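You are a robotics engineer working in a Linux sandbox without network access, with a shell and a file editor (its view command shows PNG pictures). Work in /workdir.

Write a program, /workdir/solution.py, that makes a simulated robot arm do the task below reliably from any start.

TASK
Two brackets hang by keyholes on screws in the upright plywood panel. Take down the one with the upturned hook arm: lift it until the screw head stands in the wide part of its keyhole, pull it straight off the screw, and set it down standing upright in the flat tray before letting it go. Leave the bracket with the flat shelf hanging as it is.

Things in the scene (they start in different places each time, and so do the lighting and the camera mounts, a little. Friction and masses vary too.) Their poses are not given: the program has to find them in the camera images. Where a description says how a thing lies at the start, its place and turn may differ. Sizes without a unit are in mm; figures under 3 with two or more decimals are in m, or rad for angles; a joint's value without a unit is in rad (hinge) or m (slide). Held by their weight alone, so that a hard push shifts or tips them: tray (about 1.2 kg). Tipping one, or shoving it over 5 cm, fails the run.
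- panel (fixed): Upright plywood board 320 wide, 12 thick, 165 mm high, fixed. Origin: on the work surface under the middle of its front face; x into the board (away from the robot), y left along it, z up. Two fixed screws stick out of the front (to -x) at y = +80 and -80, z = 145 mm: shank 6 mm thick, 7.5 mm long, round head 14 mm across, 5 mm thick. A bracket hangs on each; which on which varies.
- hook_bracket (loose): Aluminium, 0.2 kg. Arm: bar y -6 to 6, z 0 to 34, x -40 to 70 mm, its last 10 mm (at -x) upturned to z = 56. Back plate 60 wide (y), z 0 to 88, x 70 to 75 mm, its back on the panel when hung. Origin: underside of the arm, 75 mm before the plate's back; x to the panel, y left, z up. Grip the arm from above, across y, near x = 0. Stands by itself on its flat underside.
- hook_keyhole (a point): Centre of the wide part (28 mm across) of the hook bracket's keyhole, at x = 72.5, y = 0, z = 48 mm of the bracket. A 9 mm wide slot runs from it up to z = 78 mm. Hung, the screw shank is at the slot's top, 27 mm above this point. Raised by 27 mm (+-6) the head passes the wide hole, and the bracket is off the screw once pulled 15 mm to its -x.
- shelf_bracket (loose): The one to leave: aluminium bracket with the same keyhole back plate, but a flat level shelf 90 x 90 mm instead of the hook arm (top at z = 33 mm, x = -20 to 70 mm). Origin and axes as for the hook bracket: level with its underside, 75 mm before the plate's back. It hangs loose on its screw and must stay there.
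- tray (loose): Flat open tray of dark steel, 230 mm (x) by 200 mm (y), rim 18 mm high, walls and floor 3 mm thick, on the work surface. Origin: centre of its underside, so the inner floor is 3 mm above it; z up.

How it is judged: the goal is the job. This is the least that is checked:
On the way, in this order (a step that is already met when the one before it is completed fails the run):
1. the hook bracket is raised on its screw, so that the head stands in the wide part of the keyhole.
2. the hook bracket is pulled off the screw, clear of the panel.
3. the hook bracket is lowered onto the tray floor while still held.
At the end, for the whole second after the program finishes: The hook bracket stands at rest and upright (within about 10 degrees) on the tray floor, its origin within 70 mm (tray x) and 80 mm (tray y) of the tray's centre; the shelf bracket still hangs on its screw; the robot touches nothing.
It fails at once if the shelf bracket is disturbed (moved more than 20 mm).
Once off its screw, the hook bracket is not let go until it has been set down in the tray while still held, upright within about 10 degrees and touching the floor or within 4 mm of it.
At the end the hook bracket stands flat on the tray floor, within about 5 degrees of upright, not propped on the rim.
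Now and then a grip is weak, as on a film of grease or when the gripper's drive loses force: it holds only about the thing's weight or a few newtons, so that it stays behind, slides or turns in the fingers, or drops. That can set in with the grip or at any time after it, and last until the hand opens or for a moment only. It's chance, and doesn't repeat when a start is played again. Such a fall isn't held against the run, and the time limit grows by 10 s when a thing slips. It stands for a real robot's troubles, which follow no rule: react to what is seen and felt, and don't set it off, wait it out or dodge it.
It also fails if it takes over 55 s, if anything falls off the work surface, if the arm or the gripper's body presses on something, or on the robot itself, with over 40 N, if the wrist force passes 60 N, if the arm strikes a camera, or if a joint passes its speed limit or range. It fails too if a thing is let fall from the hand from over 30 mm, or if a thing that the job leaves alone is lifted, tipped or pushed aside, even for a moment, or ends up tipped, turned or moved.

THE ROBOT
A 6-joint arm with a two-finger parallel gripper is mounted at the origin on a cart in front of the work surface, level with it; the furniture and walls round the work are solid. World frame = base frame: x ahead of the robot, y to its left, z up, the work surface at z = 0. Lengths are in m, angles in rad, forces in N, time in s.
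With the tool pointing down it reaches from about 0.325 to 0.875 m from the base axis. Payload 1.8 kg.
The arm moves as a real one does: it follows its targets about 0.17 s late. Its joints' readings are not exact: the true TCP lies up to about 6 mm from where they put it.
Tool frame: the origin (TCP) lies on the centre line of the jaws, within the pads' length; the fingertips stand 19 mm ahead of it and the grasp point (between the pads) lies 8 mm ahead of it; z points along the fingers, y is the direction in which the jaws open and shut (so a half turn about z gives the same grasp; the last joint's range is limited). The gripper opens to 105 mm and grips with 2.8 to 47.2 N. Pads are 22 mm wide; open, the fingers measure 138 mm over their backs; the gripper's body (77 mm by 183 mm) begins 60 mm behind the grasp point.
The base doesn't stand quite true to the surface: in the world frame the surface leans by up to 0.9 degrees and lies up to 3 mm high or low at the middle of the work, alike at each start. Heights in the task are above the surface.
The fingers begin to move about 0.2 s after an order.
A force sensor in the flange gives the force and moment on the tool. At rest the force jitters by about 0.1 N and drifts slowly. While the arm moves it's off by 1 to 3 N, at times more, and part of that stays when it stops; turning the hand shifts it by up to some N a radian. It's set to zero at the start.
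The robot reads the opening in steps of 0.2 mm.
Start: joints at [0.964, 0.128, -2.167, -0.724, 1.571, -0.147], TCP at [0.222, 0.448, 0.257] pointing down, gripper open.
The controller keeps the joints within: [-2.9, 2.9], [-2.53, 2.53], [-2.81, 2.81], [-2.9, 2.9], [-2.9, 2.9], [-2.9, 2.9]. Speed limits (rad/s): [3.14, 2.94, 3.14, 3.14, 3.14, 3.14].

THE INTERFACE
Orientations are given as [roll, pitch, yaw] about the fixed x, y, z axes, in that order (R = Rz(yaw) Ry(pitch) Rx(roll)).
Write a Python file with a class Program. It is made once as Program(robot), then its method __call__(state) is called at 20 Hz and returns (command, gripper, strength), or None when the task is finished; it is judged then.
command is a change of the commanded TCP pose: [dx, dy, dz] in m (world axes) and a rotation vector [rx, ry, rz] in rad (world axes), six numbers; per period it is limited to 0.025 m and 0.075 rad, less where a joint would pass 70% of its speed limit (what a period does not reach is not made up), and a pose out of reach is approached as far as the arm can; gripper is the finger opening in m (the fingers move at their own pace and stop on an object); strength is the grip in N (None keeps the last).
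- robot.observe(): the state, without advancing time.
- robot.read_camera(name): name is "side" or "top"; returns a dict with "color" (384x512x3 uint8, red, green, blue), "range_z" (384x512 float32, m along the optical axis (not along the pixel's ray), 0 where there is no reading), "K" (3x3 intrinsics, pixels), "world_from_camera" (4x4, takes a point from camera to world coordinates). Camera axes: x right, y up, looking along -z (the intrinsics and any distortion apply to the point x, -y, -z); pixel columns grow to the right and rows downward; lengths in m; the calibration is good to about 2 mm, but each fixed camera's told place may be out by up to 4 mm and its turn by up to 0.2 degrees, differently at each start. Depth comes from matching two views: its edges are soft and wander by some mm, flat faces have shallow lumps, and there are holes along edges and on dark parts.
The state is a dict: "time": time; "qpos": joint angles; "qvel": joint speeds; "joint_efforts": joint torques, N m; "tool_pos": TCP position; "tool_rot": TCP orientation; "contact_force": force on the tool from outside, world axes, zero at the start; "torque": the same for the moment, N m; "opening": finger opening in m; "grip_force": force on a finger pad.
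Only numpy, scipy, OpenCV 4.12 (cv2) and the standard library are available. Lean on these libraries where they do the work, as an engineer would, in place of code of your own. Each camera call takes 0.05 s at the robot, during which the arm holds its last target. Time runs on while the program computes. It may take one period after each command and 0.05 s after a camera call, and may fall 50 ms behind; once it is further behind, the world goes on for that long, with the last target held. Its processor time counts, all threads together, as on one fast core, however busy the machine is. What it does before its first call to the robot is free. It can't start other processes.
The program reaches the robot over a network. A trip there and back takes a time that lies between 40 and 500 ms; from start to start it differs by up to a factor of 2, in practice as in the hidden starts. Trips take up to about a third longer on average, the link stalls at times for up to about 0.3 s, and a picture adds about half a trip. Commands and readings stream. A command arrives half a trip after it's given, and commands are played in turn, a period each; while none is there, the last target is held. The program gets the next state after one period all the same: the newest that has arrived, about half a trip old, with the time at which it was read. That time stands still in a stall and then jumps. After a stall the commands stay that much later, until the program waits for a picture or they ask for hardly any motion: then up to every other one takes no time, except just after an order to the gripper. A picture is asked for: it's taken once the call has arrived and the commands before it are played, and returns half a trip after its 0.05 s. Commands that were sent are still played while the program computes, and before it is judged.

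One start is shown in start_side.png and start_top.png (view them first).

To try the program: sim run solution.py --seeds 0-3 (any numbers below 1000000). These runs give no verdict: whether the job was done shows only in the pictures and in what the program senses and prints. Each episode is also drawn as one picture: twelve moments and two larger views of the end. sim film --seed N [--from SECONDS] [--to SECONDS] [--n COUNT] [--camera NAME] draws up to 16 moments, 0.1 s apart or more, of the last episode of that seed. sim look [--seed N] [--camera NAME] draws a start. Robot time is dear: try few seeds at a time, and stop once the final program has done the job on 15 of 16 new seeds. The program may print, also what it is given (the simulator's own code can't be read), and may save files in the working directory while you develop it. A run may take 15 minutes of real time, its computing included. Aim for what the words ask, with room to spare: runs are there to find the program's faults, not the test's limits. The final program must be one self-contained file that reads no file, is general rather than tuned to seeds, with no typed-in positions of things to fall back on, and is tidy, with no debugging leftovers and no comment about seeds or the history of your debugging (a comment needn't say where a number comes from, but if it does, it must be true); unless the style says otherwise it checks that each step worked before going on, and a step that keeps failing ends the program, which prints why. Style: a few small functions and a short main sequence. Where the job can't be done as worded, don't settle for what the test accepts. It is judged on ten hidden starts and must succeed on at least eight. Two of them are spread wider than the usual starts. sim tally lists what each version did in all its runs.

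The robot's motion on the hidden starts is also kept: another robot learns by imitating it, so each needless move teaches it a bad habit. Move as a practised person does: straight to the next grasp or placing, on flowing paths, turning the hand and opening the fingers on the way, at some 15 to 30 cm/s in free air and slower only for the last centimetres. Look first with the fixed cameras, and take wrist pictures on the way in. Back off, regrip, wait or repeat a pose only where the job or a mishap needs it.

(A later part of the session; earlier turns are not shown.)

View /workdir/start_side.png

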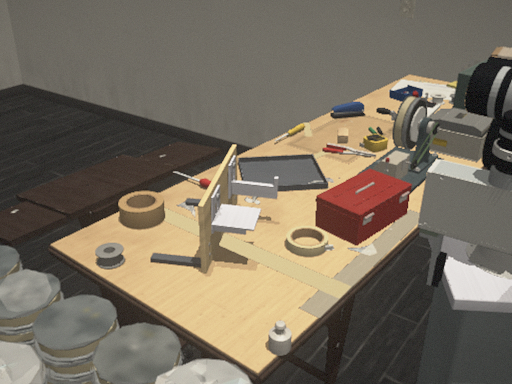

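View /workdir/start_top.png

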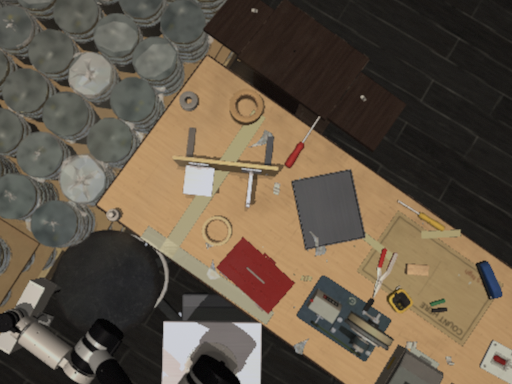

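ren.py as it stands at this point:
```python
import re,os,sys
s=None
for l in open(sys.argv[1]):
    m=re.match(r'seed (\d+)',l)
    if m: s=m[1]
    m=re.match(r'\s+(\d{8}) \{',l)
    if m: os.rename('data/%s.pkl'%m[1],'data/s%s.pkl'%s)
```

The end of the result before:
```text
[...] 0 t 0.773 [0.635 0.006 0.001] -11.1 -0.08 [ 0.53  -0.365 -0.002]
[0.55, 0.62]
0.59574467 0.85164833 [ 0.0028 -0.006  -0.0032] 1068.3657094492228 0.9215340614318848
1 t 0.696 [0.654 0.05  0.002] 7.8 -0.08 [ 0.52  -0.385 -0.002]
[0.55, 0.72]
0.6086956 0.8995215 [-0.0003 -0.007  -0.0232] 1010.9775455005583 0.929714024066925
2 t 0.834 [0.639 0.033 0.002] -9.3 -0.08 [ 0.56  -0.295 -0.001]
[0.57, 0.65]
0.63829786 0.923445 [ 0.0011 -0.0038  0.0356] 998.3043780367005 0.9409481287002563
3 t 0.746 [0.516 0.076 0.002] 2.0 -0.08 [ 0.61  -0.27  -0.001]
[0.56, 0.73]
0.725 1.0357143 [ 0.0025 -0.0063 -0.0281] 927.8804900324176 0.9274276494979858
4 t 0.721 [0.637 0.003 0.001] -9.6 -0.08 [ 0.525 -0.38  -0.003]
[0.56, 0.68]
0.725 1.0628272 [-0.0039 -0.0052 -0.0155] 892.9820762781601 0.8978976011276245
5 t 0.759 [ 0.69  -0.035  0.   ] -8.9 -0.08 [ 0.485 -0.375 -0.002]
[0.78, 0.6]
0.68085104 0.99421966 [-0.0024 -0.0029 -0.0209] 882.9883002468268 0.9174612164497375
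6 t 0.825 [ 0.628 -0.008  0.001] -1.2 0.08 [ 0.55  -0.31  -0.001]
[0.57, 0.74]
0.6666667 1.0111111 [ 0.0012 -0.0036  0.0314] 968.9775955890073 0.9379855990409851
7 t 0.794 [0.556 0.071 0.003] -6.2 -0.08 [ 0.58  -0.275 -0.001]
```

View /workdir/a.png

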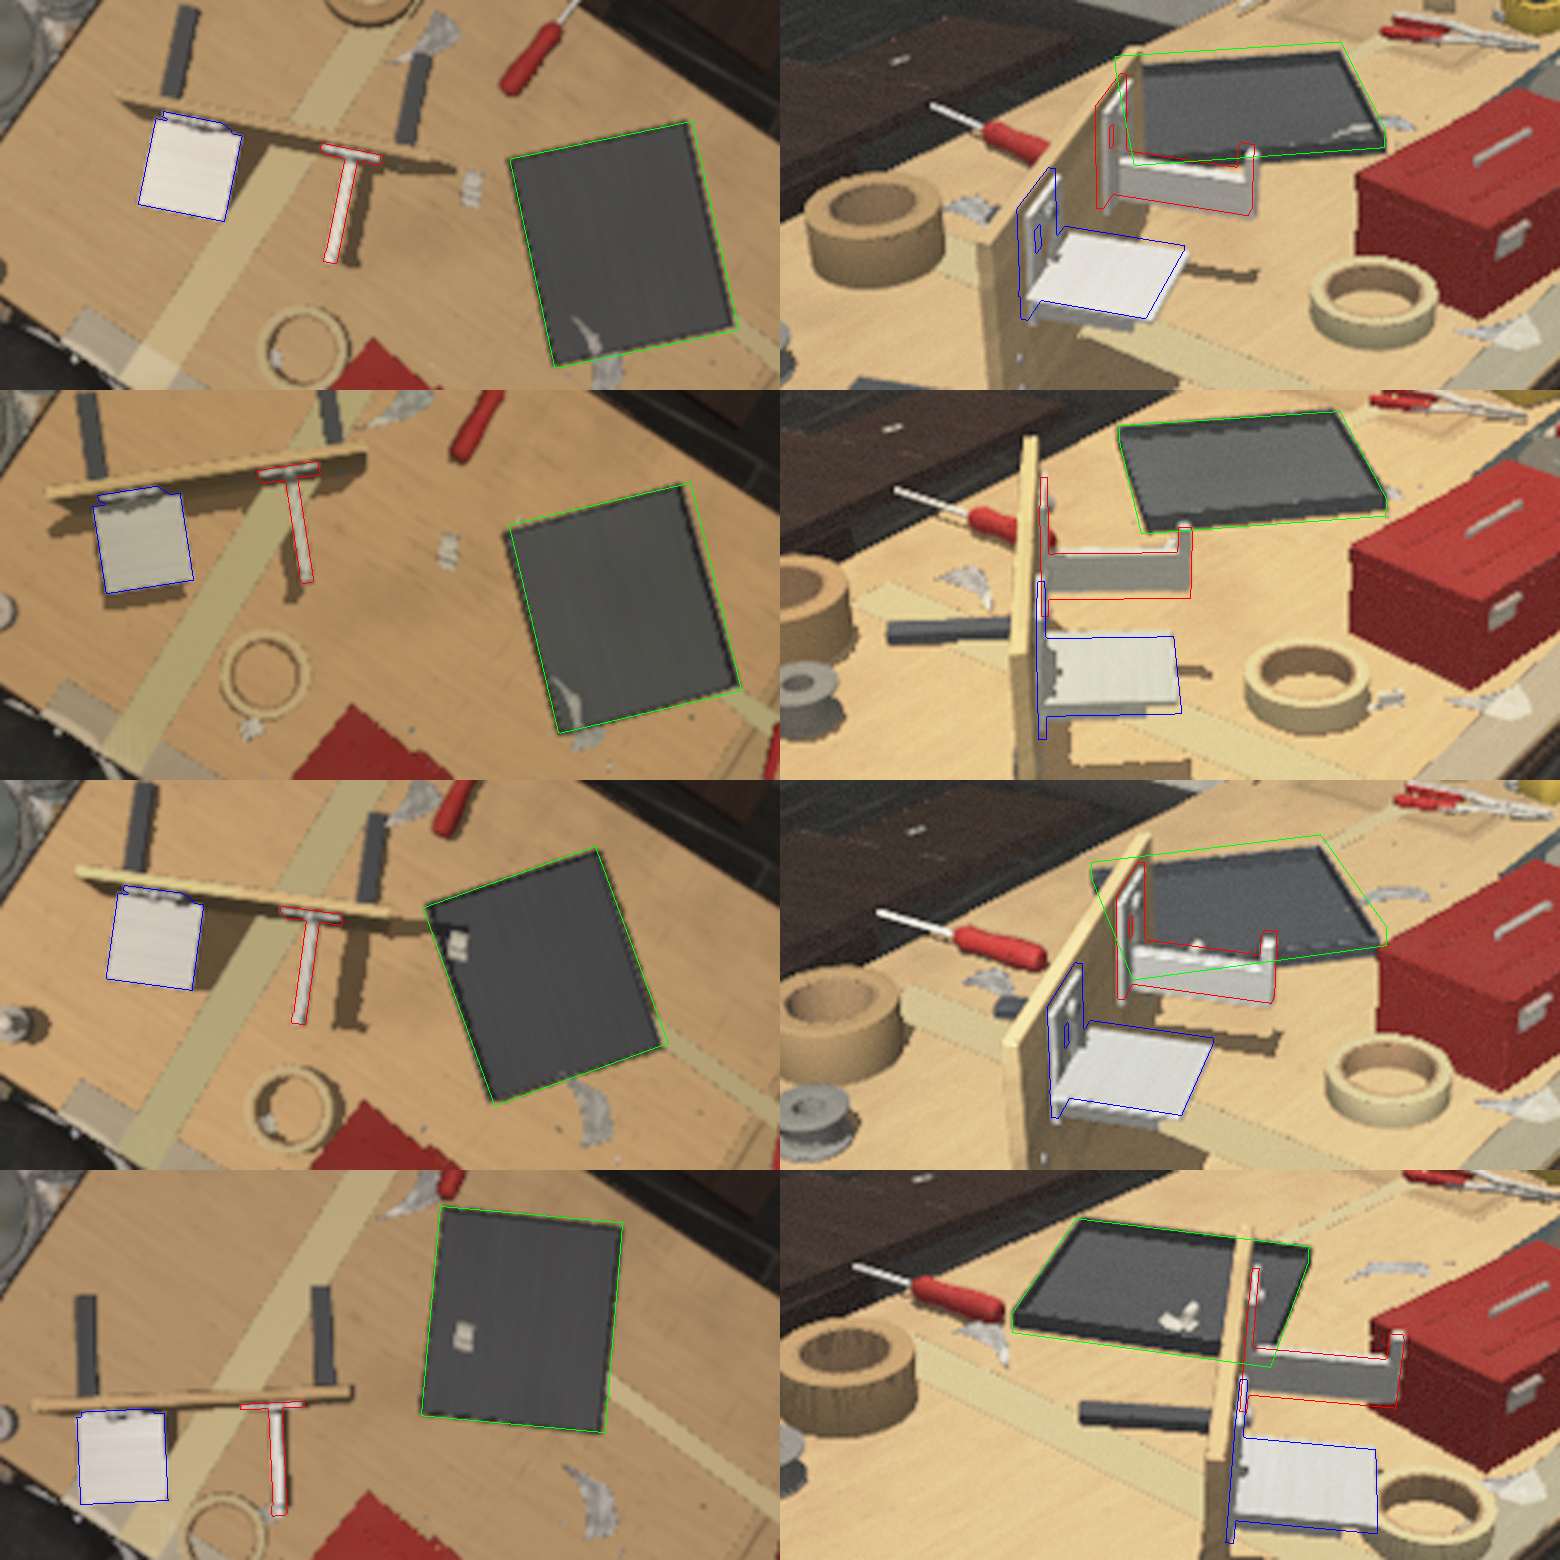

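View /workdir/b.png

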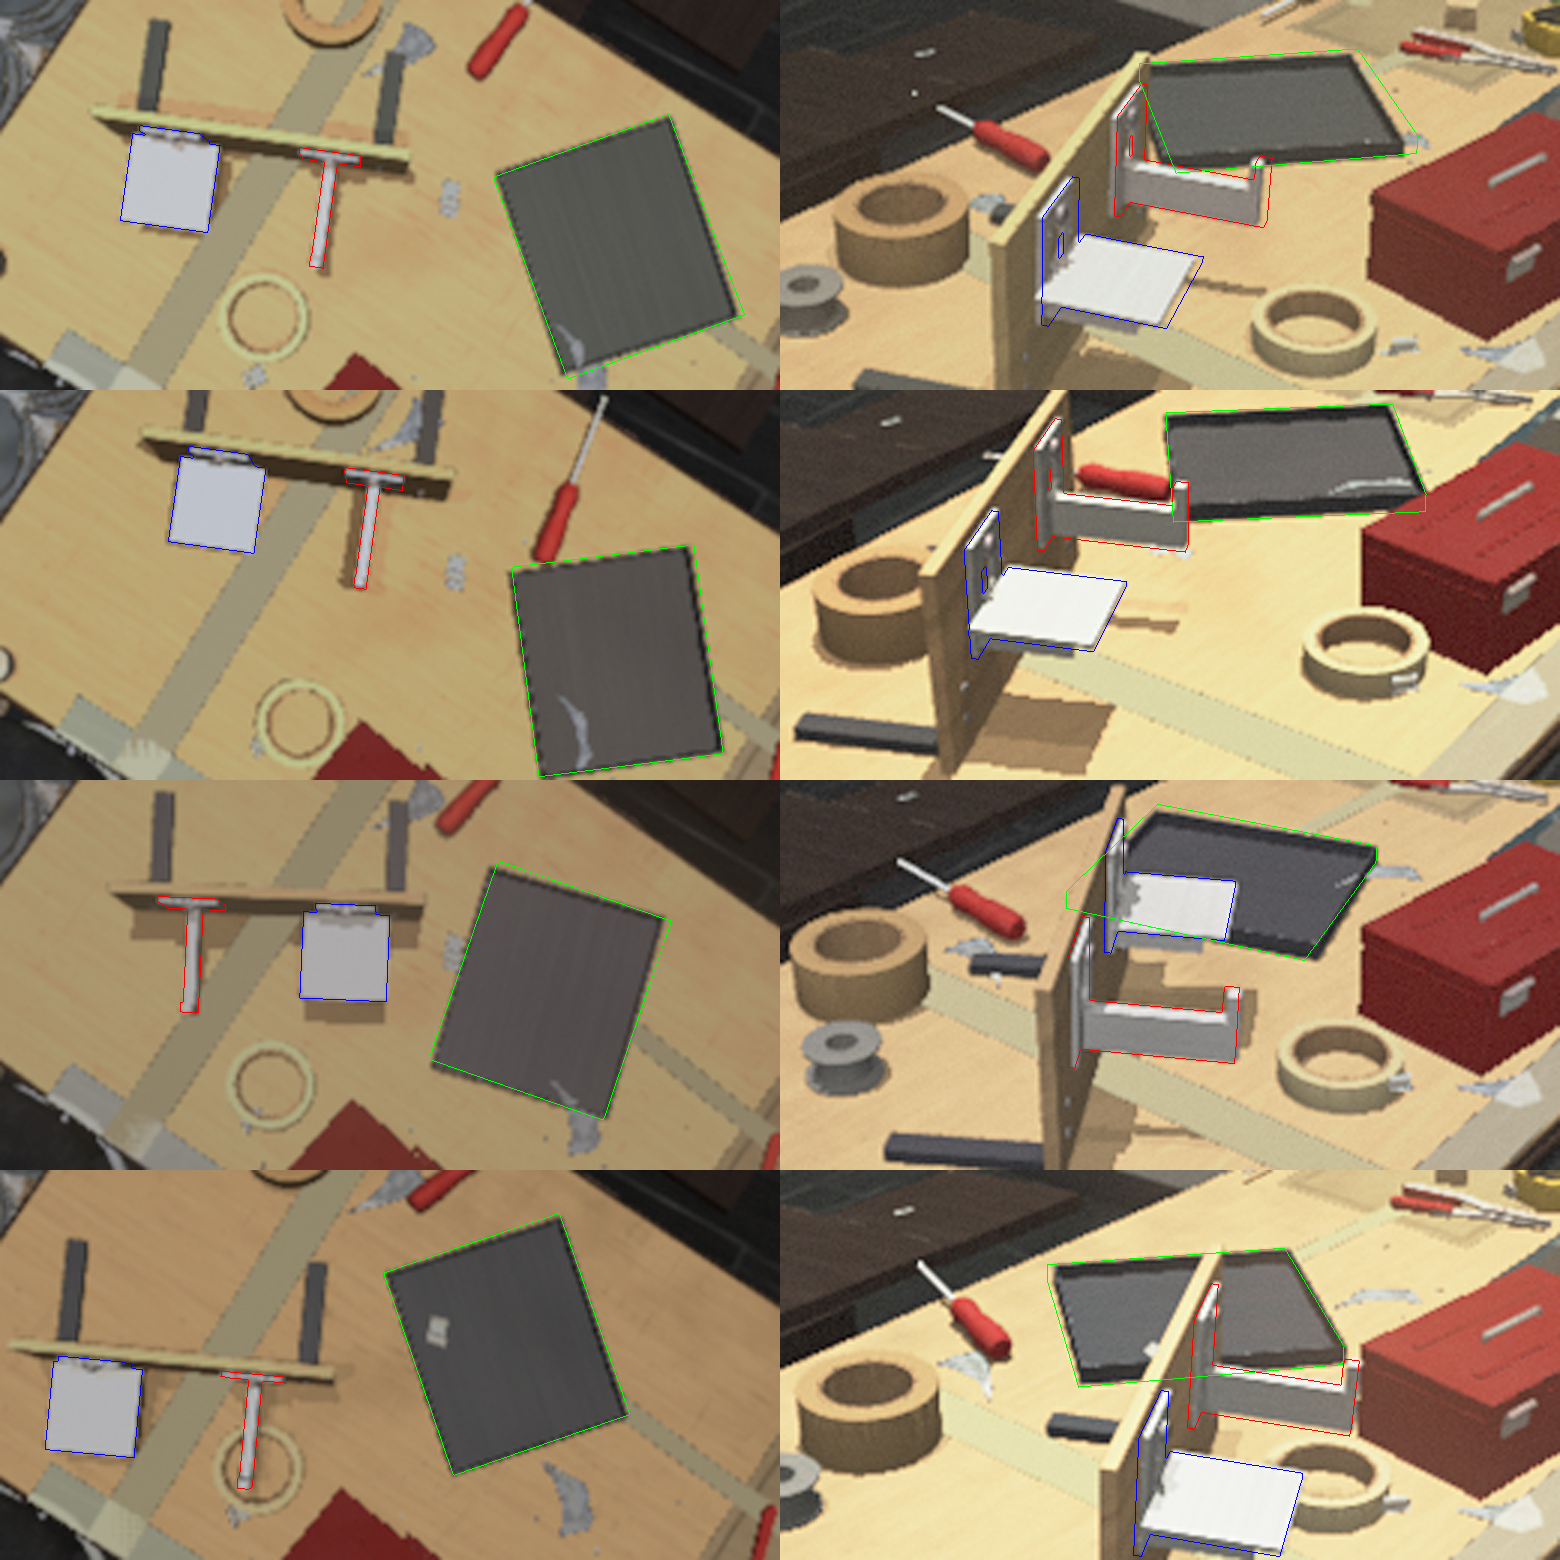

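```bash
cd /workdir; cat > proto.py <<'E'

import pickle
DT=0.05
FLIP=pose(turn=(np.pi,0,0))
GRIP=pose((0.005,0,0.029))@FLIP
class Program:
    def __init__(s,robot):
        s.robot=robot;s.g=None;s.log=[];s.pics=[];s.opening=0.105;s.strength=20;s.tag=''
    def __call__(s,st):
        s.st=st
        if s.g is None:
            s.T=pose(st['tool_pos'],Rotation.from_euler('xyz',st['tool_rot']).as_rotvec());s.g=s.main()
        T=next(s.g,None)
        if T is None:
            tag='%08d'%np.random.default_rng(int(abs(s.pics[0][2]['top']['world_from_camera'][0,3])*1e9)).integers(1e8)
            pickle.dump(dict(log=s.log,pics=s.pics,P=s.P),open('data/%s.pkl'%tag,'wb'));print(tag,'{');return None
        s.log.append((s.tag,st,T))
        c=np.r_[T[:3,3]-s.T[:3,3],Rotation.from_matrix(T[:3,:3]@s.T[:3,:3].T).as_rotvec()];s.T=T
        return c,s.opening,s.strength
    def pic(s,name):
        s.pics.append((name,s.T,{n:s.robot.read_camera(n) for n in('side','top')}));return s.pics[-1][2]
    def move(s,goal,via=(),speed=.28,acc=.6):
        pts=np.array([s.T[:3,3],*via,goal[:3,3]]);k=min(3,len(pts)-1)
        c=BSpline(np.r_[[0]*k,np.linspace(0,1,len(pts)-k+1),[1]*k],pts,k)(np.linspace(0,1,200))
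        d=np.r_[0,np.cumsum(np.linalg.norm(np.diff(c,axis=0),axis=1))];m=(d[1:]+d[:-1])/2
        v=np.minimum(speed,np.sqrt(np.minimum(2*acc*m,acc*(d[-1]-m))))
        t=np.r_[0,np.cumsum(np.diff(d)/v)]
        sl=Slerp([0,1],Rotation.from_matrix([s.T[:3,:3],goal[:3,:3]]))
        for u in np.linspace(0,1,int(t[-1]/DT)+2)[1:]:
            w=min(1,u/.7)
            yield pose([np.interp(u*t[-1],t,a) for a in c.T],sl(w*w*(3-2*w)).as_rotvec())
    def wait(s,t):
        for _ in range(int(t/DT)): yield s.T
    def main(s):
        P,y,tray=survey(View(s.pic('start')['top']));s.P=P
        G=P@hung(y)@GRIP;g=G[:3,3];R=P[:3,:3];up=np.array([0,0,1.])
        s.opening=.05;s.tag='app'
        yield from s.move(G,[g+.13*up,g+.07*up])
        s.tag='wait';yield from s.wait(.5);s.pic('pre')
        s.tag='close';s.opening=0;s.strength=12;yield from s.wait(1.2)
        s.tag='adm'
        for i in range(30):
            f=R.T@s.st['contact_force']
            if i==15:s.strength=45
            yield pose(R[:,1]*np.clip(f[1]*.001,-.01,.01)*DT)@s.T
        s.pic('grip')
        s.tag='lift';yield from s.move(pose(R@[-.0005,0,.027])@s.T,speed=.06)
        s.tag='wait';yield from s.wait(.5);s.pic('lift')
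        s.tag='pull';yield from s.move(pose(R@[-.035,0,0])@s.T,speed=.04)
        s.tag='wait';yield from s.wait(.5);s.pic('pull')
        D=P.copy();D[:3,3]=apply(tray,np.array([0,0,.003+.015]));D=D@pose((-.017,0,0))@GRIP
        s.tag='carry';yield from s.move(D,[s.T[:3,3]+.05*up,apply(P,np.array([-.12,-.3,.19])),D[:3,3]+.1*up])
        s.tag='wait';yield from s.wait(.5);s.pic('hover')
        s.tag='down';f0=s.st['contact_force'][2]
        for i in range(50):
            if s.st['contact_force'][2]-f0>4:break
            yield pose(-up*.015*DT)@s.T
        s.tag='wait';yield from s.wait(.6);s.pic('down')
        s.tag='open';s.opening=.05;yield from s.wait(.8)
        s.tag='up';yield from s.move(pose(.1*up)@s.T);yield from s.wait(.3);s.pic('end')
E
sed -i "s#'data/s%s.pkl'%s#'data/%s%s.pkl'%(sys.argv[2],s)#" ren.py
cat > lg.py <<'E'
import pickle,sys,numpy as np
np.set_printoptions(suppress=True,linewidth=200,formatter={'float':lambda x:'%7.1f'%x})
d=pickle.load(open('data/%s.pkl'%sys.argv[1],'rb'));P=d['P'];R=P[:3,:3]
a,b,k=(float(x) for x in sys.argv[2:5])
for tag,s,T in d['log'][::int(k)]:
    if a<=s['time']<=b: print('%5.2f %-9s'%(s['time'],tag),R.T@(T[:3,3]-P[:3,3])*1e3,R.T@(s['tool_pos']-T[:3,3])*1e3,'F',R.T@s['contact_force'],'M',R.T@s['torque']*1e3,'%.1f %.1f'%(s['opening']*1e3,s['grip_force']))
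E
cat per.py proto.py > p1.py; sim run p1.py --seeds 3-4 | tee r.log; python3 ren.py r.log p; python3 lg.py p4 0 60 2; ls pics
```

```text
seed 3: ran (19.32 s, 0.33 s of it while the program computed)
  peaks (forces smoothed over 0.04 s; joint_speed as a share of its limit): {'wrist_N': 12.92, 'joint_speed': 0.25}
  printed:
    [0.58, 0.66]
    0.6402439 0.92201835 [ 0.0054 -0.0042 -0.034 ] 1002.0113880330465 0.9428335428237915
    30152897 {
seed 4: ran (19.09 s, 0.33 s of it while the program computed)
  peaks (forces smoothed over 0.04 s; joint_speed as a share of its limit): {'wrist_N': 9.84, 'joint_speed': 0.21}
  printed:
    [0.57, 0.73]
    0.725 1.0357143 [-0.0024 -0.007  -0.0284] 927.4030477573107 0.93426913022995
    85864815 {
seed 3 drawn, picture: /workdir/pics/film_10_3.png
seed 4 drawn, picture: /workdir/pics/film_10_4.png
2 run
 0.00 app       [ -483.8   368.3   246.6] [   -2.5     2.7     0.1] F [    0.0     0.0     0.0] M [    1.9    -2.5    13.9] 105.3 0.0
 0.66 app       [ -477.9   361.9   246.3] [   -8.4     9.1     0.4] F [   -0.1    -0.2    -0.3] M [   17.7     2.0    -3.0] 105.3 0.0
 0.77 app       [ -468.0   351.1   245.8] [  -18.2    19.9     0.9] F [   -0.6     0.3     0.2] M [   15.3    30.8    12.0] 105.3 0.0
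 0.87 app       [ -453.8   335.6   245.0] [  -28.3    33.5     2.7] F [    0.1     2.0     0.3] M [   85.5    15.0     3.2] 102.3 0.0
 0.97 app       [ -435.9   316.2   244.0] [  -38.3    44.1     3.3] F [   -0.2     0.9    -0.7] M [   51.8    23.2     1.4] 86.2 0.0
 1.07 app       [ -417.1   295.8   242.8] [  -45.3    51.2     4.0] F [    0.0     1.7     1.3] M [   31.5    11.9     6.0] 67.5 0.0
 1.17 app       [ -398.3   275.4   241.4] [  -48.5    55.3     5.0] F [   -1.1     1.1     0.3] M [   45.1    22.9   -14.5] 52.9 0.0
 1.27 app       [ -379.5   254.9   240.0] [  -49.4    56.6     5.6] F [   -0.1     0.7    -0.1] M [   27.0    11.3     4.7] 50.2 0.0
 1.37 app       [ -360.7   234.5   238.4] [  -49.5    57.0     6.3] F [    0.8     1.3    -1.0] M [   21.7     7.9    -8.7] 50.0 0.0
 1.47 app       [ -341.9   214.1   236.7] [  -52.8    60.6     7.3] F [   -0.4     1.5    -1.0] M [   29.3    18.9    -9.9] 50.0 0.0
 1.56 app       [ -323.1   193.7   234.8] [  -59.1    67.5     8.1] F [   -0.8     0.9    -0.5] M [   55.0    65.6    -4.0] 50.0 0.0
 1.67 app       [ -304.4   173.3   232.7] [  -59.7    68.1     8.5] F [   -1.8     2.1     0.6] M [   68.5    48.0    -8.2] 50.0 0.0
 1.76 app       [ -285.6   153.0   230.4] [  -61.5    70.3     9.4] F [   -0.1     1.2    -1.0] M [   46.1    47.2    -1.8] 50.0 0.0
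 1.86 app       [ -266.9   132.6   227.8] [  -61.5    70.4    10.5] F [    0.2     3.1     0.1] M [   65.6    23.7   -17.6] 50.0 0.0
 1.97 app       [ -248.1   112.3   224.9] [  -59.6    68.6    13.4] F [   -0.7     2.9     0.2] M [   68.7    34.8   -13.3] 50.0 0.0
 2.07 app       [ -229.4    92.0   221.7] [  -59.3    68.6    16.3] F [   -0.6     3.8     1.1] M [   75.1    43.2   -39.9] 50.0 0.0
 2.17 app       [ -210.8    71.7   218.1] [  -59.6    68.3    17.1] F [   -1.5     3.2     0.6] M [   98.4    33.4   -22.6] 50.0 0.0
 2.27 app       [ -192.2    51.5   213.9] [  -61.7    67.2    16.0] F [   -1.1     3.3    -0.2] M [   86.6    30.0   -23.5] 50.0 0.0
 2.37 app       [ -173.6    31.4   209.1] [  -63.6    66.4    15.6] F [   -0.5     3.5    -0.5] M [  113.2    51.9   -41.0] 50.0 0.0
 2.47 app       [ -155.2    11.4   203.5] [  -63.3    66.3    18.0] F [   -0.5     3.6     0.2] M [  115.9    43.2   -36.2] 50.0 0.0
 2.57 app       [ -136.9    -8.4   196.6] [  -62.9    66.1    21.0] F [   -1.1     4.4    -0.7] M [  135.4    20.9   -37.8] 50.0 0.0
 2.67 app       [ -119.0   -27.9   188.1] [  -62.2    65.5    25.0] F [   -0.8     4.1     0.4] M [  138.7    33.0   -41.0] 50.0 0.0
 2.77 app       [ -103.0   -45.3   177.9] [  -59.8    63.0    30.0] F [   -1.1     4.2     0.7] M [  143.4    35.3   -49.6] 50.0 0.0
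 2.87 app       [  -89.8   -59.6   165.8] [  -54.6    57.6    35.8] F [   -0.7     4.5    -0.6] M [  128.2    20.9   -51.6] 50.0 0.0
 2.97 app       [  -80.2   -70.0   151.8] [  -46.3    48.7    42.0] F [   -1.2     6.7     0.3] M [  120.5    12.4   -48.5] 50.0 0.0
 3.07 app       [  -74.5   -76.1   137.0] [  -35.6    37.0    47.0] F [   -0.2     4.3    -0.8] M [  115.4     7.7   -41.2] 50.0 0.0
 3.17 app       [  -72.1   -78.8   123.5] [  -24.2    24.5    49.0] F [    0.4     4.1     1.0] M [  109.1    18.5   -47.9] 50.0 0.0
 3.27 app       [  -71.2   -79.7   112.5] [  -14.6    13.9    46.7] F [    0.5     4.5     0.1] M [  105.6     4.0   -32.3] 50.0 0.0
 3.36 app       [  -71.0   -79.9   104.3] [   -8.6     7.1    41.5] F [    0.2     4.7     0.5] M [  103.9     0.5   -36.9] 50.0 0.0
 3.47 app       [  -70.9   -80.0    99.2] [   -4.8     2.7    31.5] F [    0.2     4.4    -0.7] M [  139.8    15.9   -40.7] 50.0 0.0
 3.56 app       [  -70.9   -80.0    96.8] [   -3.4     1.1    22.9] F [   -0.1     4.6     0.0] M [  128.7    17.7   -23.8] 50.0 0.0
 3.67 wait      [  -70.9   -80.0    96.8] [   -2.2     0.6    13.1] F [   -0.8     4.5    -0.6] M [  134.6    25.2   -46.0] 50.0 0.0
 3.77 wait      [  -70.9   -80.0    96.8] [   -1.2     0.5     6.4] F [   -0.4     5.0    -0.3] M [  148.5    26.6   -47.2] 50.0 0.0
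 3.87 wait      [  -70.9   -80.0    96.8] [   -0.6     0.5     2.6] F [   -0.5     4.6    -0.2] M [  133.8    11.3   -39.9] 50.0 0.0
 3.97 wait      [  -70.9   -80.0    96.8] [   -0.1     0.5     1.7] F [   -0.5     4.7    -0.2] M [  117.6    26.5   -42.5] 50.0 0.0
 3.97 wait      [  -70.9   -80.0    96.8] [   -0.1     0.5     1.7] F [   -0.5     4.7    -0.2] M [  117.6    26.5   -42.5] 50.0 0.0
 4.58 close     [  -70.9   -80.0    96.8] [    0.2     0.5     1.0] F [   -0.6     4.4     0.4] M [  122.6    15.6   -59.0] 50.0 0.0
 4.67 close     [  -70.9   -80.0    96.8] [    0.2     0.5     0.9] F [   -0.7     4.5     0.1] M [  110.7    30.0   -46.5] 50.0 0.0
 4.78 close     [  -70.9   -80.0    96.8] [    0.2     0.5     0.9] F [   -0.3     4.4    -0.3] M [  125.5    43.9   -36.6] 50.0 0.0
 4.88 close     [  -70.9   -80.0    96.8] [    0.2     0.5     0.9] F [   -0.2     4.4     0.1] M [  117.2    18.8   -46.5] 38.2 0.0
 4.97 close     [  -70.9   -80.0    96.8] [    0.2     0.5     0.9] F [   -0.6     4.6     0.0] M [  129.2    11.5   -46.1] 21.5 0.0
 5.08 close     [  -70.9   -80.0    96.8] [    0.2     0.6     0.9] F [   -0.1     4.4    -0.4] M [  105.6   -70.5   -53.0] 11.9 12.0
 5.17 close     [  -70.9   -80.0    96.8] [    0.2     0.6     0.9] F [    0.1     4.7    -0.2] M [  124.2   -94.7   -53.9] 11.9 12.0
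 5.28 close     [  -70.9   -80.0    96.8] [    0.2     0.6     0.9] F [   -0.4     4.5    -0.3] M [  121.3    -8.5   -23.1] 11.9 12.0
 5.37 close     [  -70.9   -80.0    96.8] [    0.2     0.6     0.9] F [   -0.1     4.7    -0.4] M [  124.5   -16.0   -28.7] 11.9 12.0
 5.47 close     [  -70.9   -80.0    96.8] [    0.2     0.6     0.9] F [    0.2     4.4    -0.5] M [  142.6   -18.6   -35.0] 11.9 12.0
 5.57 close     [  -70.9   -80.0    96.8] [    0.2     0.6     0.9] F [   -0.2     4.5    -0.1] M [  123.7   -28.8   -33.7] 11.9 12.0
 5.67 adm       [  -70.9   -79.8    96.8] [    0.2     0.4     0.9] F [   -0.2     4.4    -0.1] M [  128.6    -3.5   -24.6] 11.9 12.0
 5.77 adm       [  -70.9   -79.3    96.8] [    0.2    -0.1     0.9] F [   -0.2     4.6    -0.1] M [  122.8   -20.7   -49.0] 11.9 12.0
 5.88 adm       [  -70.9   -78.9    96.8] [    0.2    -0.5     0.9] F [   -0.3     4.4    -0.3] M [  134.4   -10.0   -29.0] 11.9 12.0
 5.97 adm       [  -70.9   -78.4    96.8] [    0.2    -1.0     0.9] F [   -0.2     4.7    -0.3] M [  123.0    -4.6   -29.0] 11.9 12.0
 6.08 adm       [  -70.9   -78.0    96.8] [    0.2    -1.4     0.9] F [   -0.1     4.4    -0.2] M [  137.1   -17.4   -23.9] 11.9 12.0
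 6.17 adm       [  -70.9   -77.5    96.8] [    0.2    -1.9     0.9] F [   -0.4     4.9    -0.2] M [  142.1   -19.8   -37.2] 11.9 12.0
 6.28 adm       [  -70.9   -77.0    96.8] [    0.2    -2.4     0.9] F [   -0.6     5.1     0.4] M [  204.6    18.0    18.6] 11.9 12.0
 6.38 adm       [  -70.9   -76.5    96.8] [    0.2    -2.9     0.9] F [   -0.9     5.3     0.2] M [  256.4    61.2    60.1] 11.9 12.0
 6.47 adm       [  -70.9   -75.9    96.8] [    0.2    -3.4     0.9] F [   -1.3     5.3     0.3] M [  297.6   119.3    88.4] 11.9 12.0
 6.58 adm       [  -70.9   -75.5    96.8] [    0.2    -3.8     0.9] F [   -1.7     4.1     1.0] M [   58.7   296.2     3.5] 11.9 45.0
 6.67 adm       [  -70.9   -75.3    96.8] [    0.2    -2.9     0.9] F [   -4.4     2.0     0.8] M [ -248.6   815.1   -73.4] 11.9 45.0
 6.78 adm       [  -70.9   -75.0    96.8] [    0.2    -1.7     0.9] F [   -2.3     3.5    -0.7] M [  -61.4   401.3   -60.4] 11.9 45.0
 6.88 adm       [  -70.9   -75.0    96.8] [    0.2    -1.0     1.0] F [   -3.4    -1.2     1.5] M [ -723.5   662.2  -327.7] 11.9 45.0
 6.97 adm       [  -70.9   -75.2    96.8] [    0.2    -0.7     1.0] F [   -3.4    -2.0     2.0] M [ -758.6   649.4  -348.0] 11.9 45.0
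 7.08 adm       [  -70.9   -75.4    96.8] [    0.2    -0.4     1.0] F [   -3.6    -2.2     2.4] M [ -831.0   646.1  -359.9] 11.9 45.0
 7.17 lift      [  -70.9   -75.5    97.7] [    0.2    -0.3     0.1] F [   -3.7    -1.9     2.3] M [ -820.9   649.9  -375.6] 11.9 45.0
 7.56 lift      [  -71.0   -75.5   103.0] [    0.3    -0.3    -5.2] F [   -3.6    -1.9     2.1] M [ -830.7   655.4  -346.6] 11.9 45.0
 7.66 lift      [  -71.1   -75.5   108.8] [    0.4    -0.3   -11.0] F [   -3.6    -2.0     2.7] M [ -838.8   654.4  -364.6] 11.9 45.0
 7.76 lift      [  -71.2   -75.5   114.7] [    0.5    -0.3   -16.8] F [   -2.0    -1.4    -0.1] M [ -678.7   455.1  -359.1] 11.9 45.0
 7.85 lift      [  -71.3   -75.5   120.2] [    0.0    -0.2   -20.4] F [   -0.5     0.5    -2.9] M [ -401.6   179.2  -358.8] 11.9 45.0
 7.96 lift      [  -71.4   -75.5   123.3] [   -0.6    -0.1   -16.8] F [   -3.6     0.3    -5.0] M [ -549.2   589.6  -347.3] 11.9 45.0
 8.06 wait      [  -71.4   -75.5   123.8] [   -0.2    -0.0    -9.4] F [   -1.3    -0.3    -3.3] M [ -544.6   244.1  -346.4] 11.9 45.0
 8.16 wait      [  -71.4   -75.5   123.8] [    0.5     0.5    -3.3] F [   -1.8     4.3    -2.6] M [  119.2   336.2    -0.9] 11.9 45.0
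 8.25 wait      [  -71.4   -75.5   123.8] [    0.7     0.8    -0.3] F [   -1.8     4.8    -1.9] M [  117.3   304.9   -11.2] 11.9 45.0
 8.36 wait      [  -71.4   -75.5   123.8] [    0.6     0.8     0.7] F [   -1.3     5.1    -2.1] M [  145.5   160.5   -34.3] 11.9 45.0
 8.46 wait      [  -71.4   -75.5   123.8] [    0.5     0.8     0.6] F [   -0.7     4.6    -1.9] M [  123.0    79.4   -37.8] 11.9 45.0
 8.56 pull      [  -72.3   -75.5   123.8] [    1.3     0.8     0.6] F [   -0.5     4.7    -2.1] M [  124.5    81.2   -38.3] 11.9 45.0
 8.93 pull      [  -76.1   -75.5   123.8] [    5.1     0.8     1.0] F [   -0.4     4.5    -2.1] M [  131.1    67.3   -34.2] 11.9 45.0
 9.03 pull      [  -79.9   -75.5   123.8] [    9.0     0.8     1.2] F [   -0.7     4.8    -2.4] M [  131.6    73.3   -36.3] 11.9 45.0
 9.13 pull      [  -83.7   -75.5   123.8] [   12.7     0.8     2.4] F [    0.6     4.5    -0.9] M [  118.5    -4.4   -33.5] 11.9 45.0
 9.23 pull      [  -87.6   -75.5   123.8] [   11.9     1.2     1.5] F [    0.2     4.4    -1.6] M [  128.9    68.5   -20.0] 11.9 45.0
 9.33 pull      [  -91.4   -75.5   123.8] [   11.3     1.5     1.3] F [    0.0     4.7    -1.6] M [  113.7    63.7   -36.8] 11.9 45.0
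 9.43 pull      [  -95.2   -75.5   123.8] [   11.1     1.8     1.2] F [   -0.7     5.0    -2.1] M [  121.5    77.9   -38.2] 11.9 45.0
 9.53 pull      [  -99.0   -75.5   123.8] [   10.9     2.1     1.0] F [   -0.2     4.5    -1.3] M [  136.8    68.7   -35.3] 11.9 45.0
 9.63 pull      [ -102.9   -75.5   123.8] [   10.7     2.4     0.9] F [    0.1     4.9    -1.7] M [  113.4    47.7   -32.7] 11.9 45.0
 9.72 pull      [ -105.9   -75.5   123.8] [   10.1     2.7     0.9] F [   -0.4     4.6    -2.1] M [  124.9    78.7   -33.6] 11.9 45.0
 9.83 wait      [ -106.4   -75.5   123.8] [    6.5     2.3     0.9] F [    0.1     4.5    -2.1] M [  119.2    62.5   -32.4] 11.9 45.0
 9.93 wait      [ -106.4   -75.5   123.8] [    3.0     1.5     1.0] F [   -0.3     4.5    -1.7] M [  120.4    82.3   -29.2] 11.9 45.0
10.03 wait      [ -106.4   -75.5   123.8] [    1.1     0.9     1.1] F [   -0.7     4.6    -2.2] M [  114.5    82.6   -39.4] 11.9 45.0
10.13 wait      [ -106.4   -75.5   123.8] [    0.5     0.6     1.1] F [   -0.5     4.5    -1.9] M [  131.6    58.7   -39.2] 11.9 45.0
10.22 wait      [ -106.4   -75.5   123.8] [    0.3     0.5     1.0] F [   -0.3     4.5    -2.1] M [  128.3    81.8   -46.0] 11.9 45.0
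10.33 carry     [ -106.4   -75.6   125.3] [    0.3     0.5    -0.5] F [   -0.9     4.3    -1.7] M [  128.5    83.7   -42.4] 11.9 45.0
10.70 carry     [ -106.5   -76.6   132.3] [    0.4     1.5    -7.5] F [   -0.4     4.8    -1.7] M [  131.8    70.7   -31.5] 11.9 45.0
10.80 carry     [ -106.9   -82.5   143.7] [    1.0     7.4   -18.3] F [   -0.0     4.2    -2.3] M [  132.9    76.0   -29.7] 11.9 45.0
10.90 carry     [ -107.6   -96.8   155.6] [    1.3    21.3   -26.6] F [   -0.9     5.1    -2.3] M [  164.4    62.3   -37.8] 11.9 45.0
10.99 carry     [ -108.3  -119.3   165.2] [   -0.5    41.1   -30.6] F [   -0.4     6.0    -2.7] M [  187.2    81.1   -57.5] 11.9 45.0
11.10 carry     [ -108.6  -146.1   171.6] [   -2.1    58.5   -25.6] F [   -1.1     6.1    -2.4] M [  227.9   105.9   -29.8] 11.9 45.0
11.20 carry     [ -108.4  -173.4   175.2] [   -2.2    69.2   -17.4] F [   -0.4     5.2    -2.1] M [  204.1    73.1   -31.3] 11.9 45.0
11.30 carry     [ -107.5  -200.9   176.9] [   -3.1    73.7    -9.8] F [   -0.9     5.0    -1.7] M [  167.9    70.9   -35.5] 11.9 45.0
11.40 carry     [ -105.8  -228.4   177.2] [   -4.7    75.2    -4.3] F [   -0.7     5.5    -2.1] M [  133.9    56.9   -29.9] 11.9 45.0
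11.50 carry     [ -103.1  -255.8   176.1] [   -6.9    75.7    -0.1] F [    1.0     5.0    -3.1] M [  128.6    67.9   -43.1] 11.9 45.0
11.60 carry     [  -98.9  -283.0   173.7] [   -9.5    75.6     6.5] F [   -0.9     4.9    -2.5] M [  149.8    75.5   -42.0] 11.9 45.0
11.70 carry     [  -93.1  -309.5   169.4] [  -12.6    74.8    13.2] F [   -0.6     5.2    -2.5] M [  130.4    75.5   -33.0] 11.9 45.0
11.80 carry     [  -85.7  -335.0   161.8] [  -16.6    73.3    19.6] F [    0.0     4.8    -1.6] M [  147.8    72.4   -54.2] 11.9 45.0
11.90 carry     [  -77.4  -357.6   149.5] [  -20.0    69.2    28.9] F [   -1.4     3.7    -1.0] M [  124.9    88.0   -39.0] 11.9 45.0
12.00 carry     [  -70.2  -374.2   133.0] [  -20.6    59.6    40.3] F [    0.2     3.6    -0.9] M [  116.4    60.2   -43.9] 11.9 45.0
12.10 carry     [  -65.0  -384.7   114.9] [  -18.2    45.7    49.6] F [   -0.5     3.8    -0.5] M [   85.3    27.4   -51.6] 11.9 45.0
12.20 carry     [  -61.7  -390.7    97.5] [  -15.5    32.2    51.5] F [   -0.5     4.6    -1.9] M [   83.7    56.9   -38.0] 11.9 45.0
12.30 carry     [  -59.8  -393.9    82.2] [  -11.6    20.8    49.4] F [   -1.2     3.6    -2.1] M [   65.2    19.5   -46.1] 11.9 45.0
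12.40 carry     [  -58.8  -395.6    69.4] [   -8.2    13.0    44.1] F [    0.3     3.4    -1.7] M [   78.8    22.1   -56.3] 11.9 45.0
12.50 carry     [  -58.3  -396.3    59.5] [   -5.9     8.3    37.2] F [   -0.7     3.7    -1.5] M [   98.8    27.4   -44.6] 11.9 45.0
12.60 carry     [  -58.1  -396.6    52.5] [   -4.4     5.5    29.8] F [   -0.4     5.0    -2.0] M [  105.6    34.0   -36.4] 11.9 45.0
12.70 carry     [  -58.0  -396.7    48.5] [   -3.2     3.8    22.0] F [   -0.8     4.8    -1.6] M [  117.6    57.7   -29.2] 11.9 45.0
12.80 wait      [  -58.0  -396.7    47.0] [   -1.5     2.2    14.3] F [   -0.2     4.1    -2.0] M [  100.8    36.3   -49.1] 11.9 45.0
12.90 wait      [  -58.0  -396.7    47.0] [   -0.9     1.5     6.7] F [   -0.4     4.5    -1.6] M [  128.0    52.0   -39.9] 11.9 45.0
13.00 wait      [  -58.0  -396.7    47.0] [   -0.6     1.2     2.5] F [   -0.3     4.7    -1.6] M [  127.0    52.8   -47.1] 11.9 45.0
13.10 wait      [  -58.0  -396.7    47.0] [   -0.2     0.9     1.6] F [   -0.6     4.8    -1.9] M [  115.1    45.1   -37.6] 11.9 45.0
13.20 wait      [  -58.0  -396.7    47.0] [    0.3     0.5     1.9] F [   -0.3     4.8    -1.3] M [  130.3    54.9   -48.6] 11.9 45.0
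13.30 down      [  -58.0  -396.7    46.3] [    0.4     0.4     2.7] F [   -0.6     4.8    -1.1] M [  133.4    37.4   -52.6] 11.9 45.0
13.67 down      [  -57.9  -396.7    44.8] [    0.2     0.5     3.2] F [   -0.4     4.7    -1.3] M [  134.8    55.9   -43.3] 11.9 45.0
13.77 down      [  -57.9  -396.7    43.3] [    0.3     0.5     4.6] F [   -0.8     4.6    -1.7] M [  140.8    47.7   -45.7] 11.9 45.0
13.87 down      [  -57.9  -396.7    41.8] [    0.3     0.4     5.0] F [   -0.2     4.5    -1.9] M [  129.6    53.8   -42.4] 11.9 45.0
13.97 down      [  -57.9  -396.7    40.3] [    0.2     0.5     4.9] F [   -0.3     4.8    -1.4] M [  128.3    46.2   -67.7] 11.9 45.0
14.06 down      [  -57.9  -396.8    38.8] [    0.1     0.6     4.8] F [   -0.8     4.7    -1.7] M [  119.2    49.7   -47.5] 11.9 45.0
14.17 down      [  -57.9  -396.8    37.3] [    0.1     0.5     4.7] F [   -0.0     4.6    -1.4] M [  113.3    32.7   -30.1] 11.9 45.0
14.27 down      [  -57.8  -396.8    35.8] [    0.2     0.5     4.8] F [   -0.3     5.1    -1.6] M [  133.4    49.3   -45.1] 11.9 45.0
14.37 down      [  -57.8  -396.8    34.3] [    0.2     0.5     4.8] F [   -0.2     4.5    -1.2] M [  133.7    46.1   -53.7] 11.9 45.0
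14.47 down      [  -57.8  -396.8    32.8] [    0.2     0.5     4.9] F [   -0.4     4.4    -1.2] M [  133.3    49.6   -41.2] 11.9 45.0
14.56 down      [  -57.8  -396.8    31.3] [    0.4     0.4     5.2] F [   -0.7     4.8     1.8] M [  249.9   -62.5    -6.1] 11.9 45.0
14.67 wait      [  -57.8  -396.8    31.3] [    1.2    -0.1     4.7] F [   -1.4     5.4     5.1] M [  334.1  -190.3    -6.7] 11.9 45.0
14.77 wait      [  -57.8  -396.8    31.3] [    1.9    -0.6     4.3] F [   -1.9     4.9     8.8] M [  414.9  -355.0    20.4] 11.9 45.0
14.87 wait      [  -57.8  -396.8    31.3] [    2.2    -0.8     3.9] F [   -2.4     4.6     9.8] M [  370.8  -349.6    -7.2] 11.9 45.0
14.97 wait      [  -57.8  -396.8    31.3] [    2.4    -0.9     3.9] F [   -2.5     5.0     9.9] M [  422.8  -353.4    28.4] 11.9 45.0
15.07 wait      [  -57.8  -396.8    31.3] [    2.4    -0.9     3.9] F [   -2.3     4.9     9.7] M [  426.3  -370.3    17.9] 11.9 45.0
15.17 open      [  -57.8  -396.8    31.3] [    2.4    -0.9     3.9] F [   -2.4     5.0     9.7] M [  430.3  -345.4    23.6] 11.9 45.0
15.53 open      [  -57.8  -396.8    31.3] [    2.4    -0.9     3.9] F [   -2.5     4.9     9.4] M [  434.8  -342.3    10.5] 11.9 45.0
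15.63 open      [  -57.8  -396.8    31.3] [    2.4    -0.9     3.9] F [   -2.5     5.0     9.7] M [  430.0  -345.0    10.9] 11.9 45.0
15.73 open      [  -57.8  -396.8    31.3] [    2.0    -0.7     3.3] F [   -1.0     4.9    -1.3] M [  150.5    72.7   -49.0] 14.9 0.0
15.83 open      [  -57.8  -396.8    31.3] [    1.8    -0.6     2.5] F [   -0.8     4.5     0.5] M [  108.6     3.7   -47.8] 31.0 0.0
15.93 open      [  -57.8  -396.8    31.3] [    1.7    -0.5     2.1] F [   -0.4     4.6     0.3] M [  132.1    10.3   -52.0] 46.6 0.0
15.98 open      [  -57.8  -396.8    31.3] [    1.7    -0.5     2.1] F [   -0.4     4.6     0.3] M [  114.6    11.1   -50.1] 48.8 0.0
16.13 open      [  -57.8  -396.8    31.3] [    1.7    -0.5     2.1] F [   -0.6     4.4     0.5] M [  123.8     9.3   -41.2] 50.0 0.0
16.23 up        [  -57.8  -396.8    32.4] [    1.5    -0.3     0.7] F [   -1.2     4.4     0.0] M [  126.2    11.6   -36.7] 50.0 0.0
16.33 up        [  -57.9  -396.8    38.7] [    1.3    -0.3    -6.0] F [   -0.5     4.2     0.1] M [  120.3    -6.6   -35.5] 50.0 0.0
16.43 up        [  -58.0  -396.6    50.7] [    1.2    -0.2   -18.2] F [   -0.6     4.3     0.4] M [  123.3   -13.0   -61.2] 50.0 0.0
16.53 up        [  -58.2  -396.5    68.2] [    0.3     0.3   -36.8] F [   -0.4     4.4    -0.8] M [  141.0    -7.5   -52.3] 50.0 0.0
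16.63 up        [  -58.4  -396.3    85.7] [   -0.7     1.0   -49.4] F [    0.4     4.2    -1.0] M [  125.6    -0.8   -53.0] 50.0 0.0
16.73 up        [  -58.6  -396.2   100.3] [   -0.2     0.6   -49.2] F [   -0.7     4.8    -0.9] M [  134.0    20.5   -49.8] 50.0 0.0
16.83 up        [  -58.7  -396.0   112.1] [    0.9    -0.1   -41.8] F [   -1.2     4.5     0.6] M [  110.1    -8.9   -35.5] 50.0 0.0
16.93 up        [  -58.8  -395.9   121.1] [    1.3    -0.3   -33.2] F [    0.2     4.8     1.0] M [  112.0    -7.6   -40.1] 50.0 0.0
17.03 up        [  -58.9  -395.9   127.3] [    0.7     0.1   -25.4] F [    0.9     4.8     0.7] M [  126.7     3.2   -41.5] 50.0 0.0
17.13 up        [  -58.9  -395.9   130.6] [   -0.3     0.8   -18.1] F [   -0.6     3.9     0.2] M [  119.3    -8.2   -59.1] 50.0 0.0
17.23 up        [  -58.9  -395.8   131.2] [   -1.4     1.5   -11.1] F [   -0.1     4.3     0.3] M [  122.7   -15.8   -51.5] 50.0 0.0
17.33 up        [  -58.9  -395.8   131.2] [   -2.1     2.0    -5.9] F [   -0.5     5.1    -0.3] M [  125.8     2.6   -51.4] 50.0 0.0
17.43 up        [  -58.9  -395.8   131.2] [   -1.1     1.4    -2.0] F [   -0.6     4.4    -0.1] M [  107.2    -7.9   -45.5] 50.0 0.0
film_10_3.png
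film_10_4.png
```

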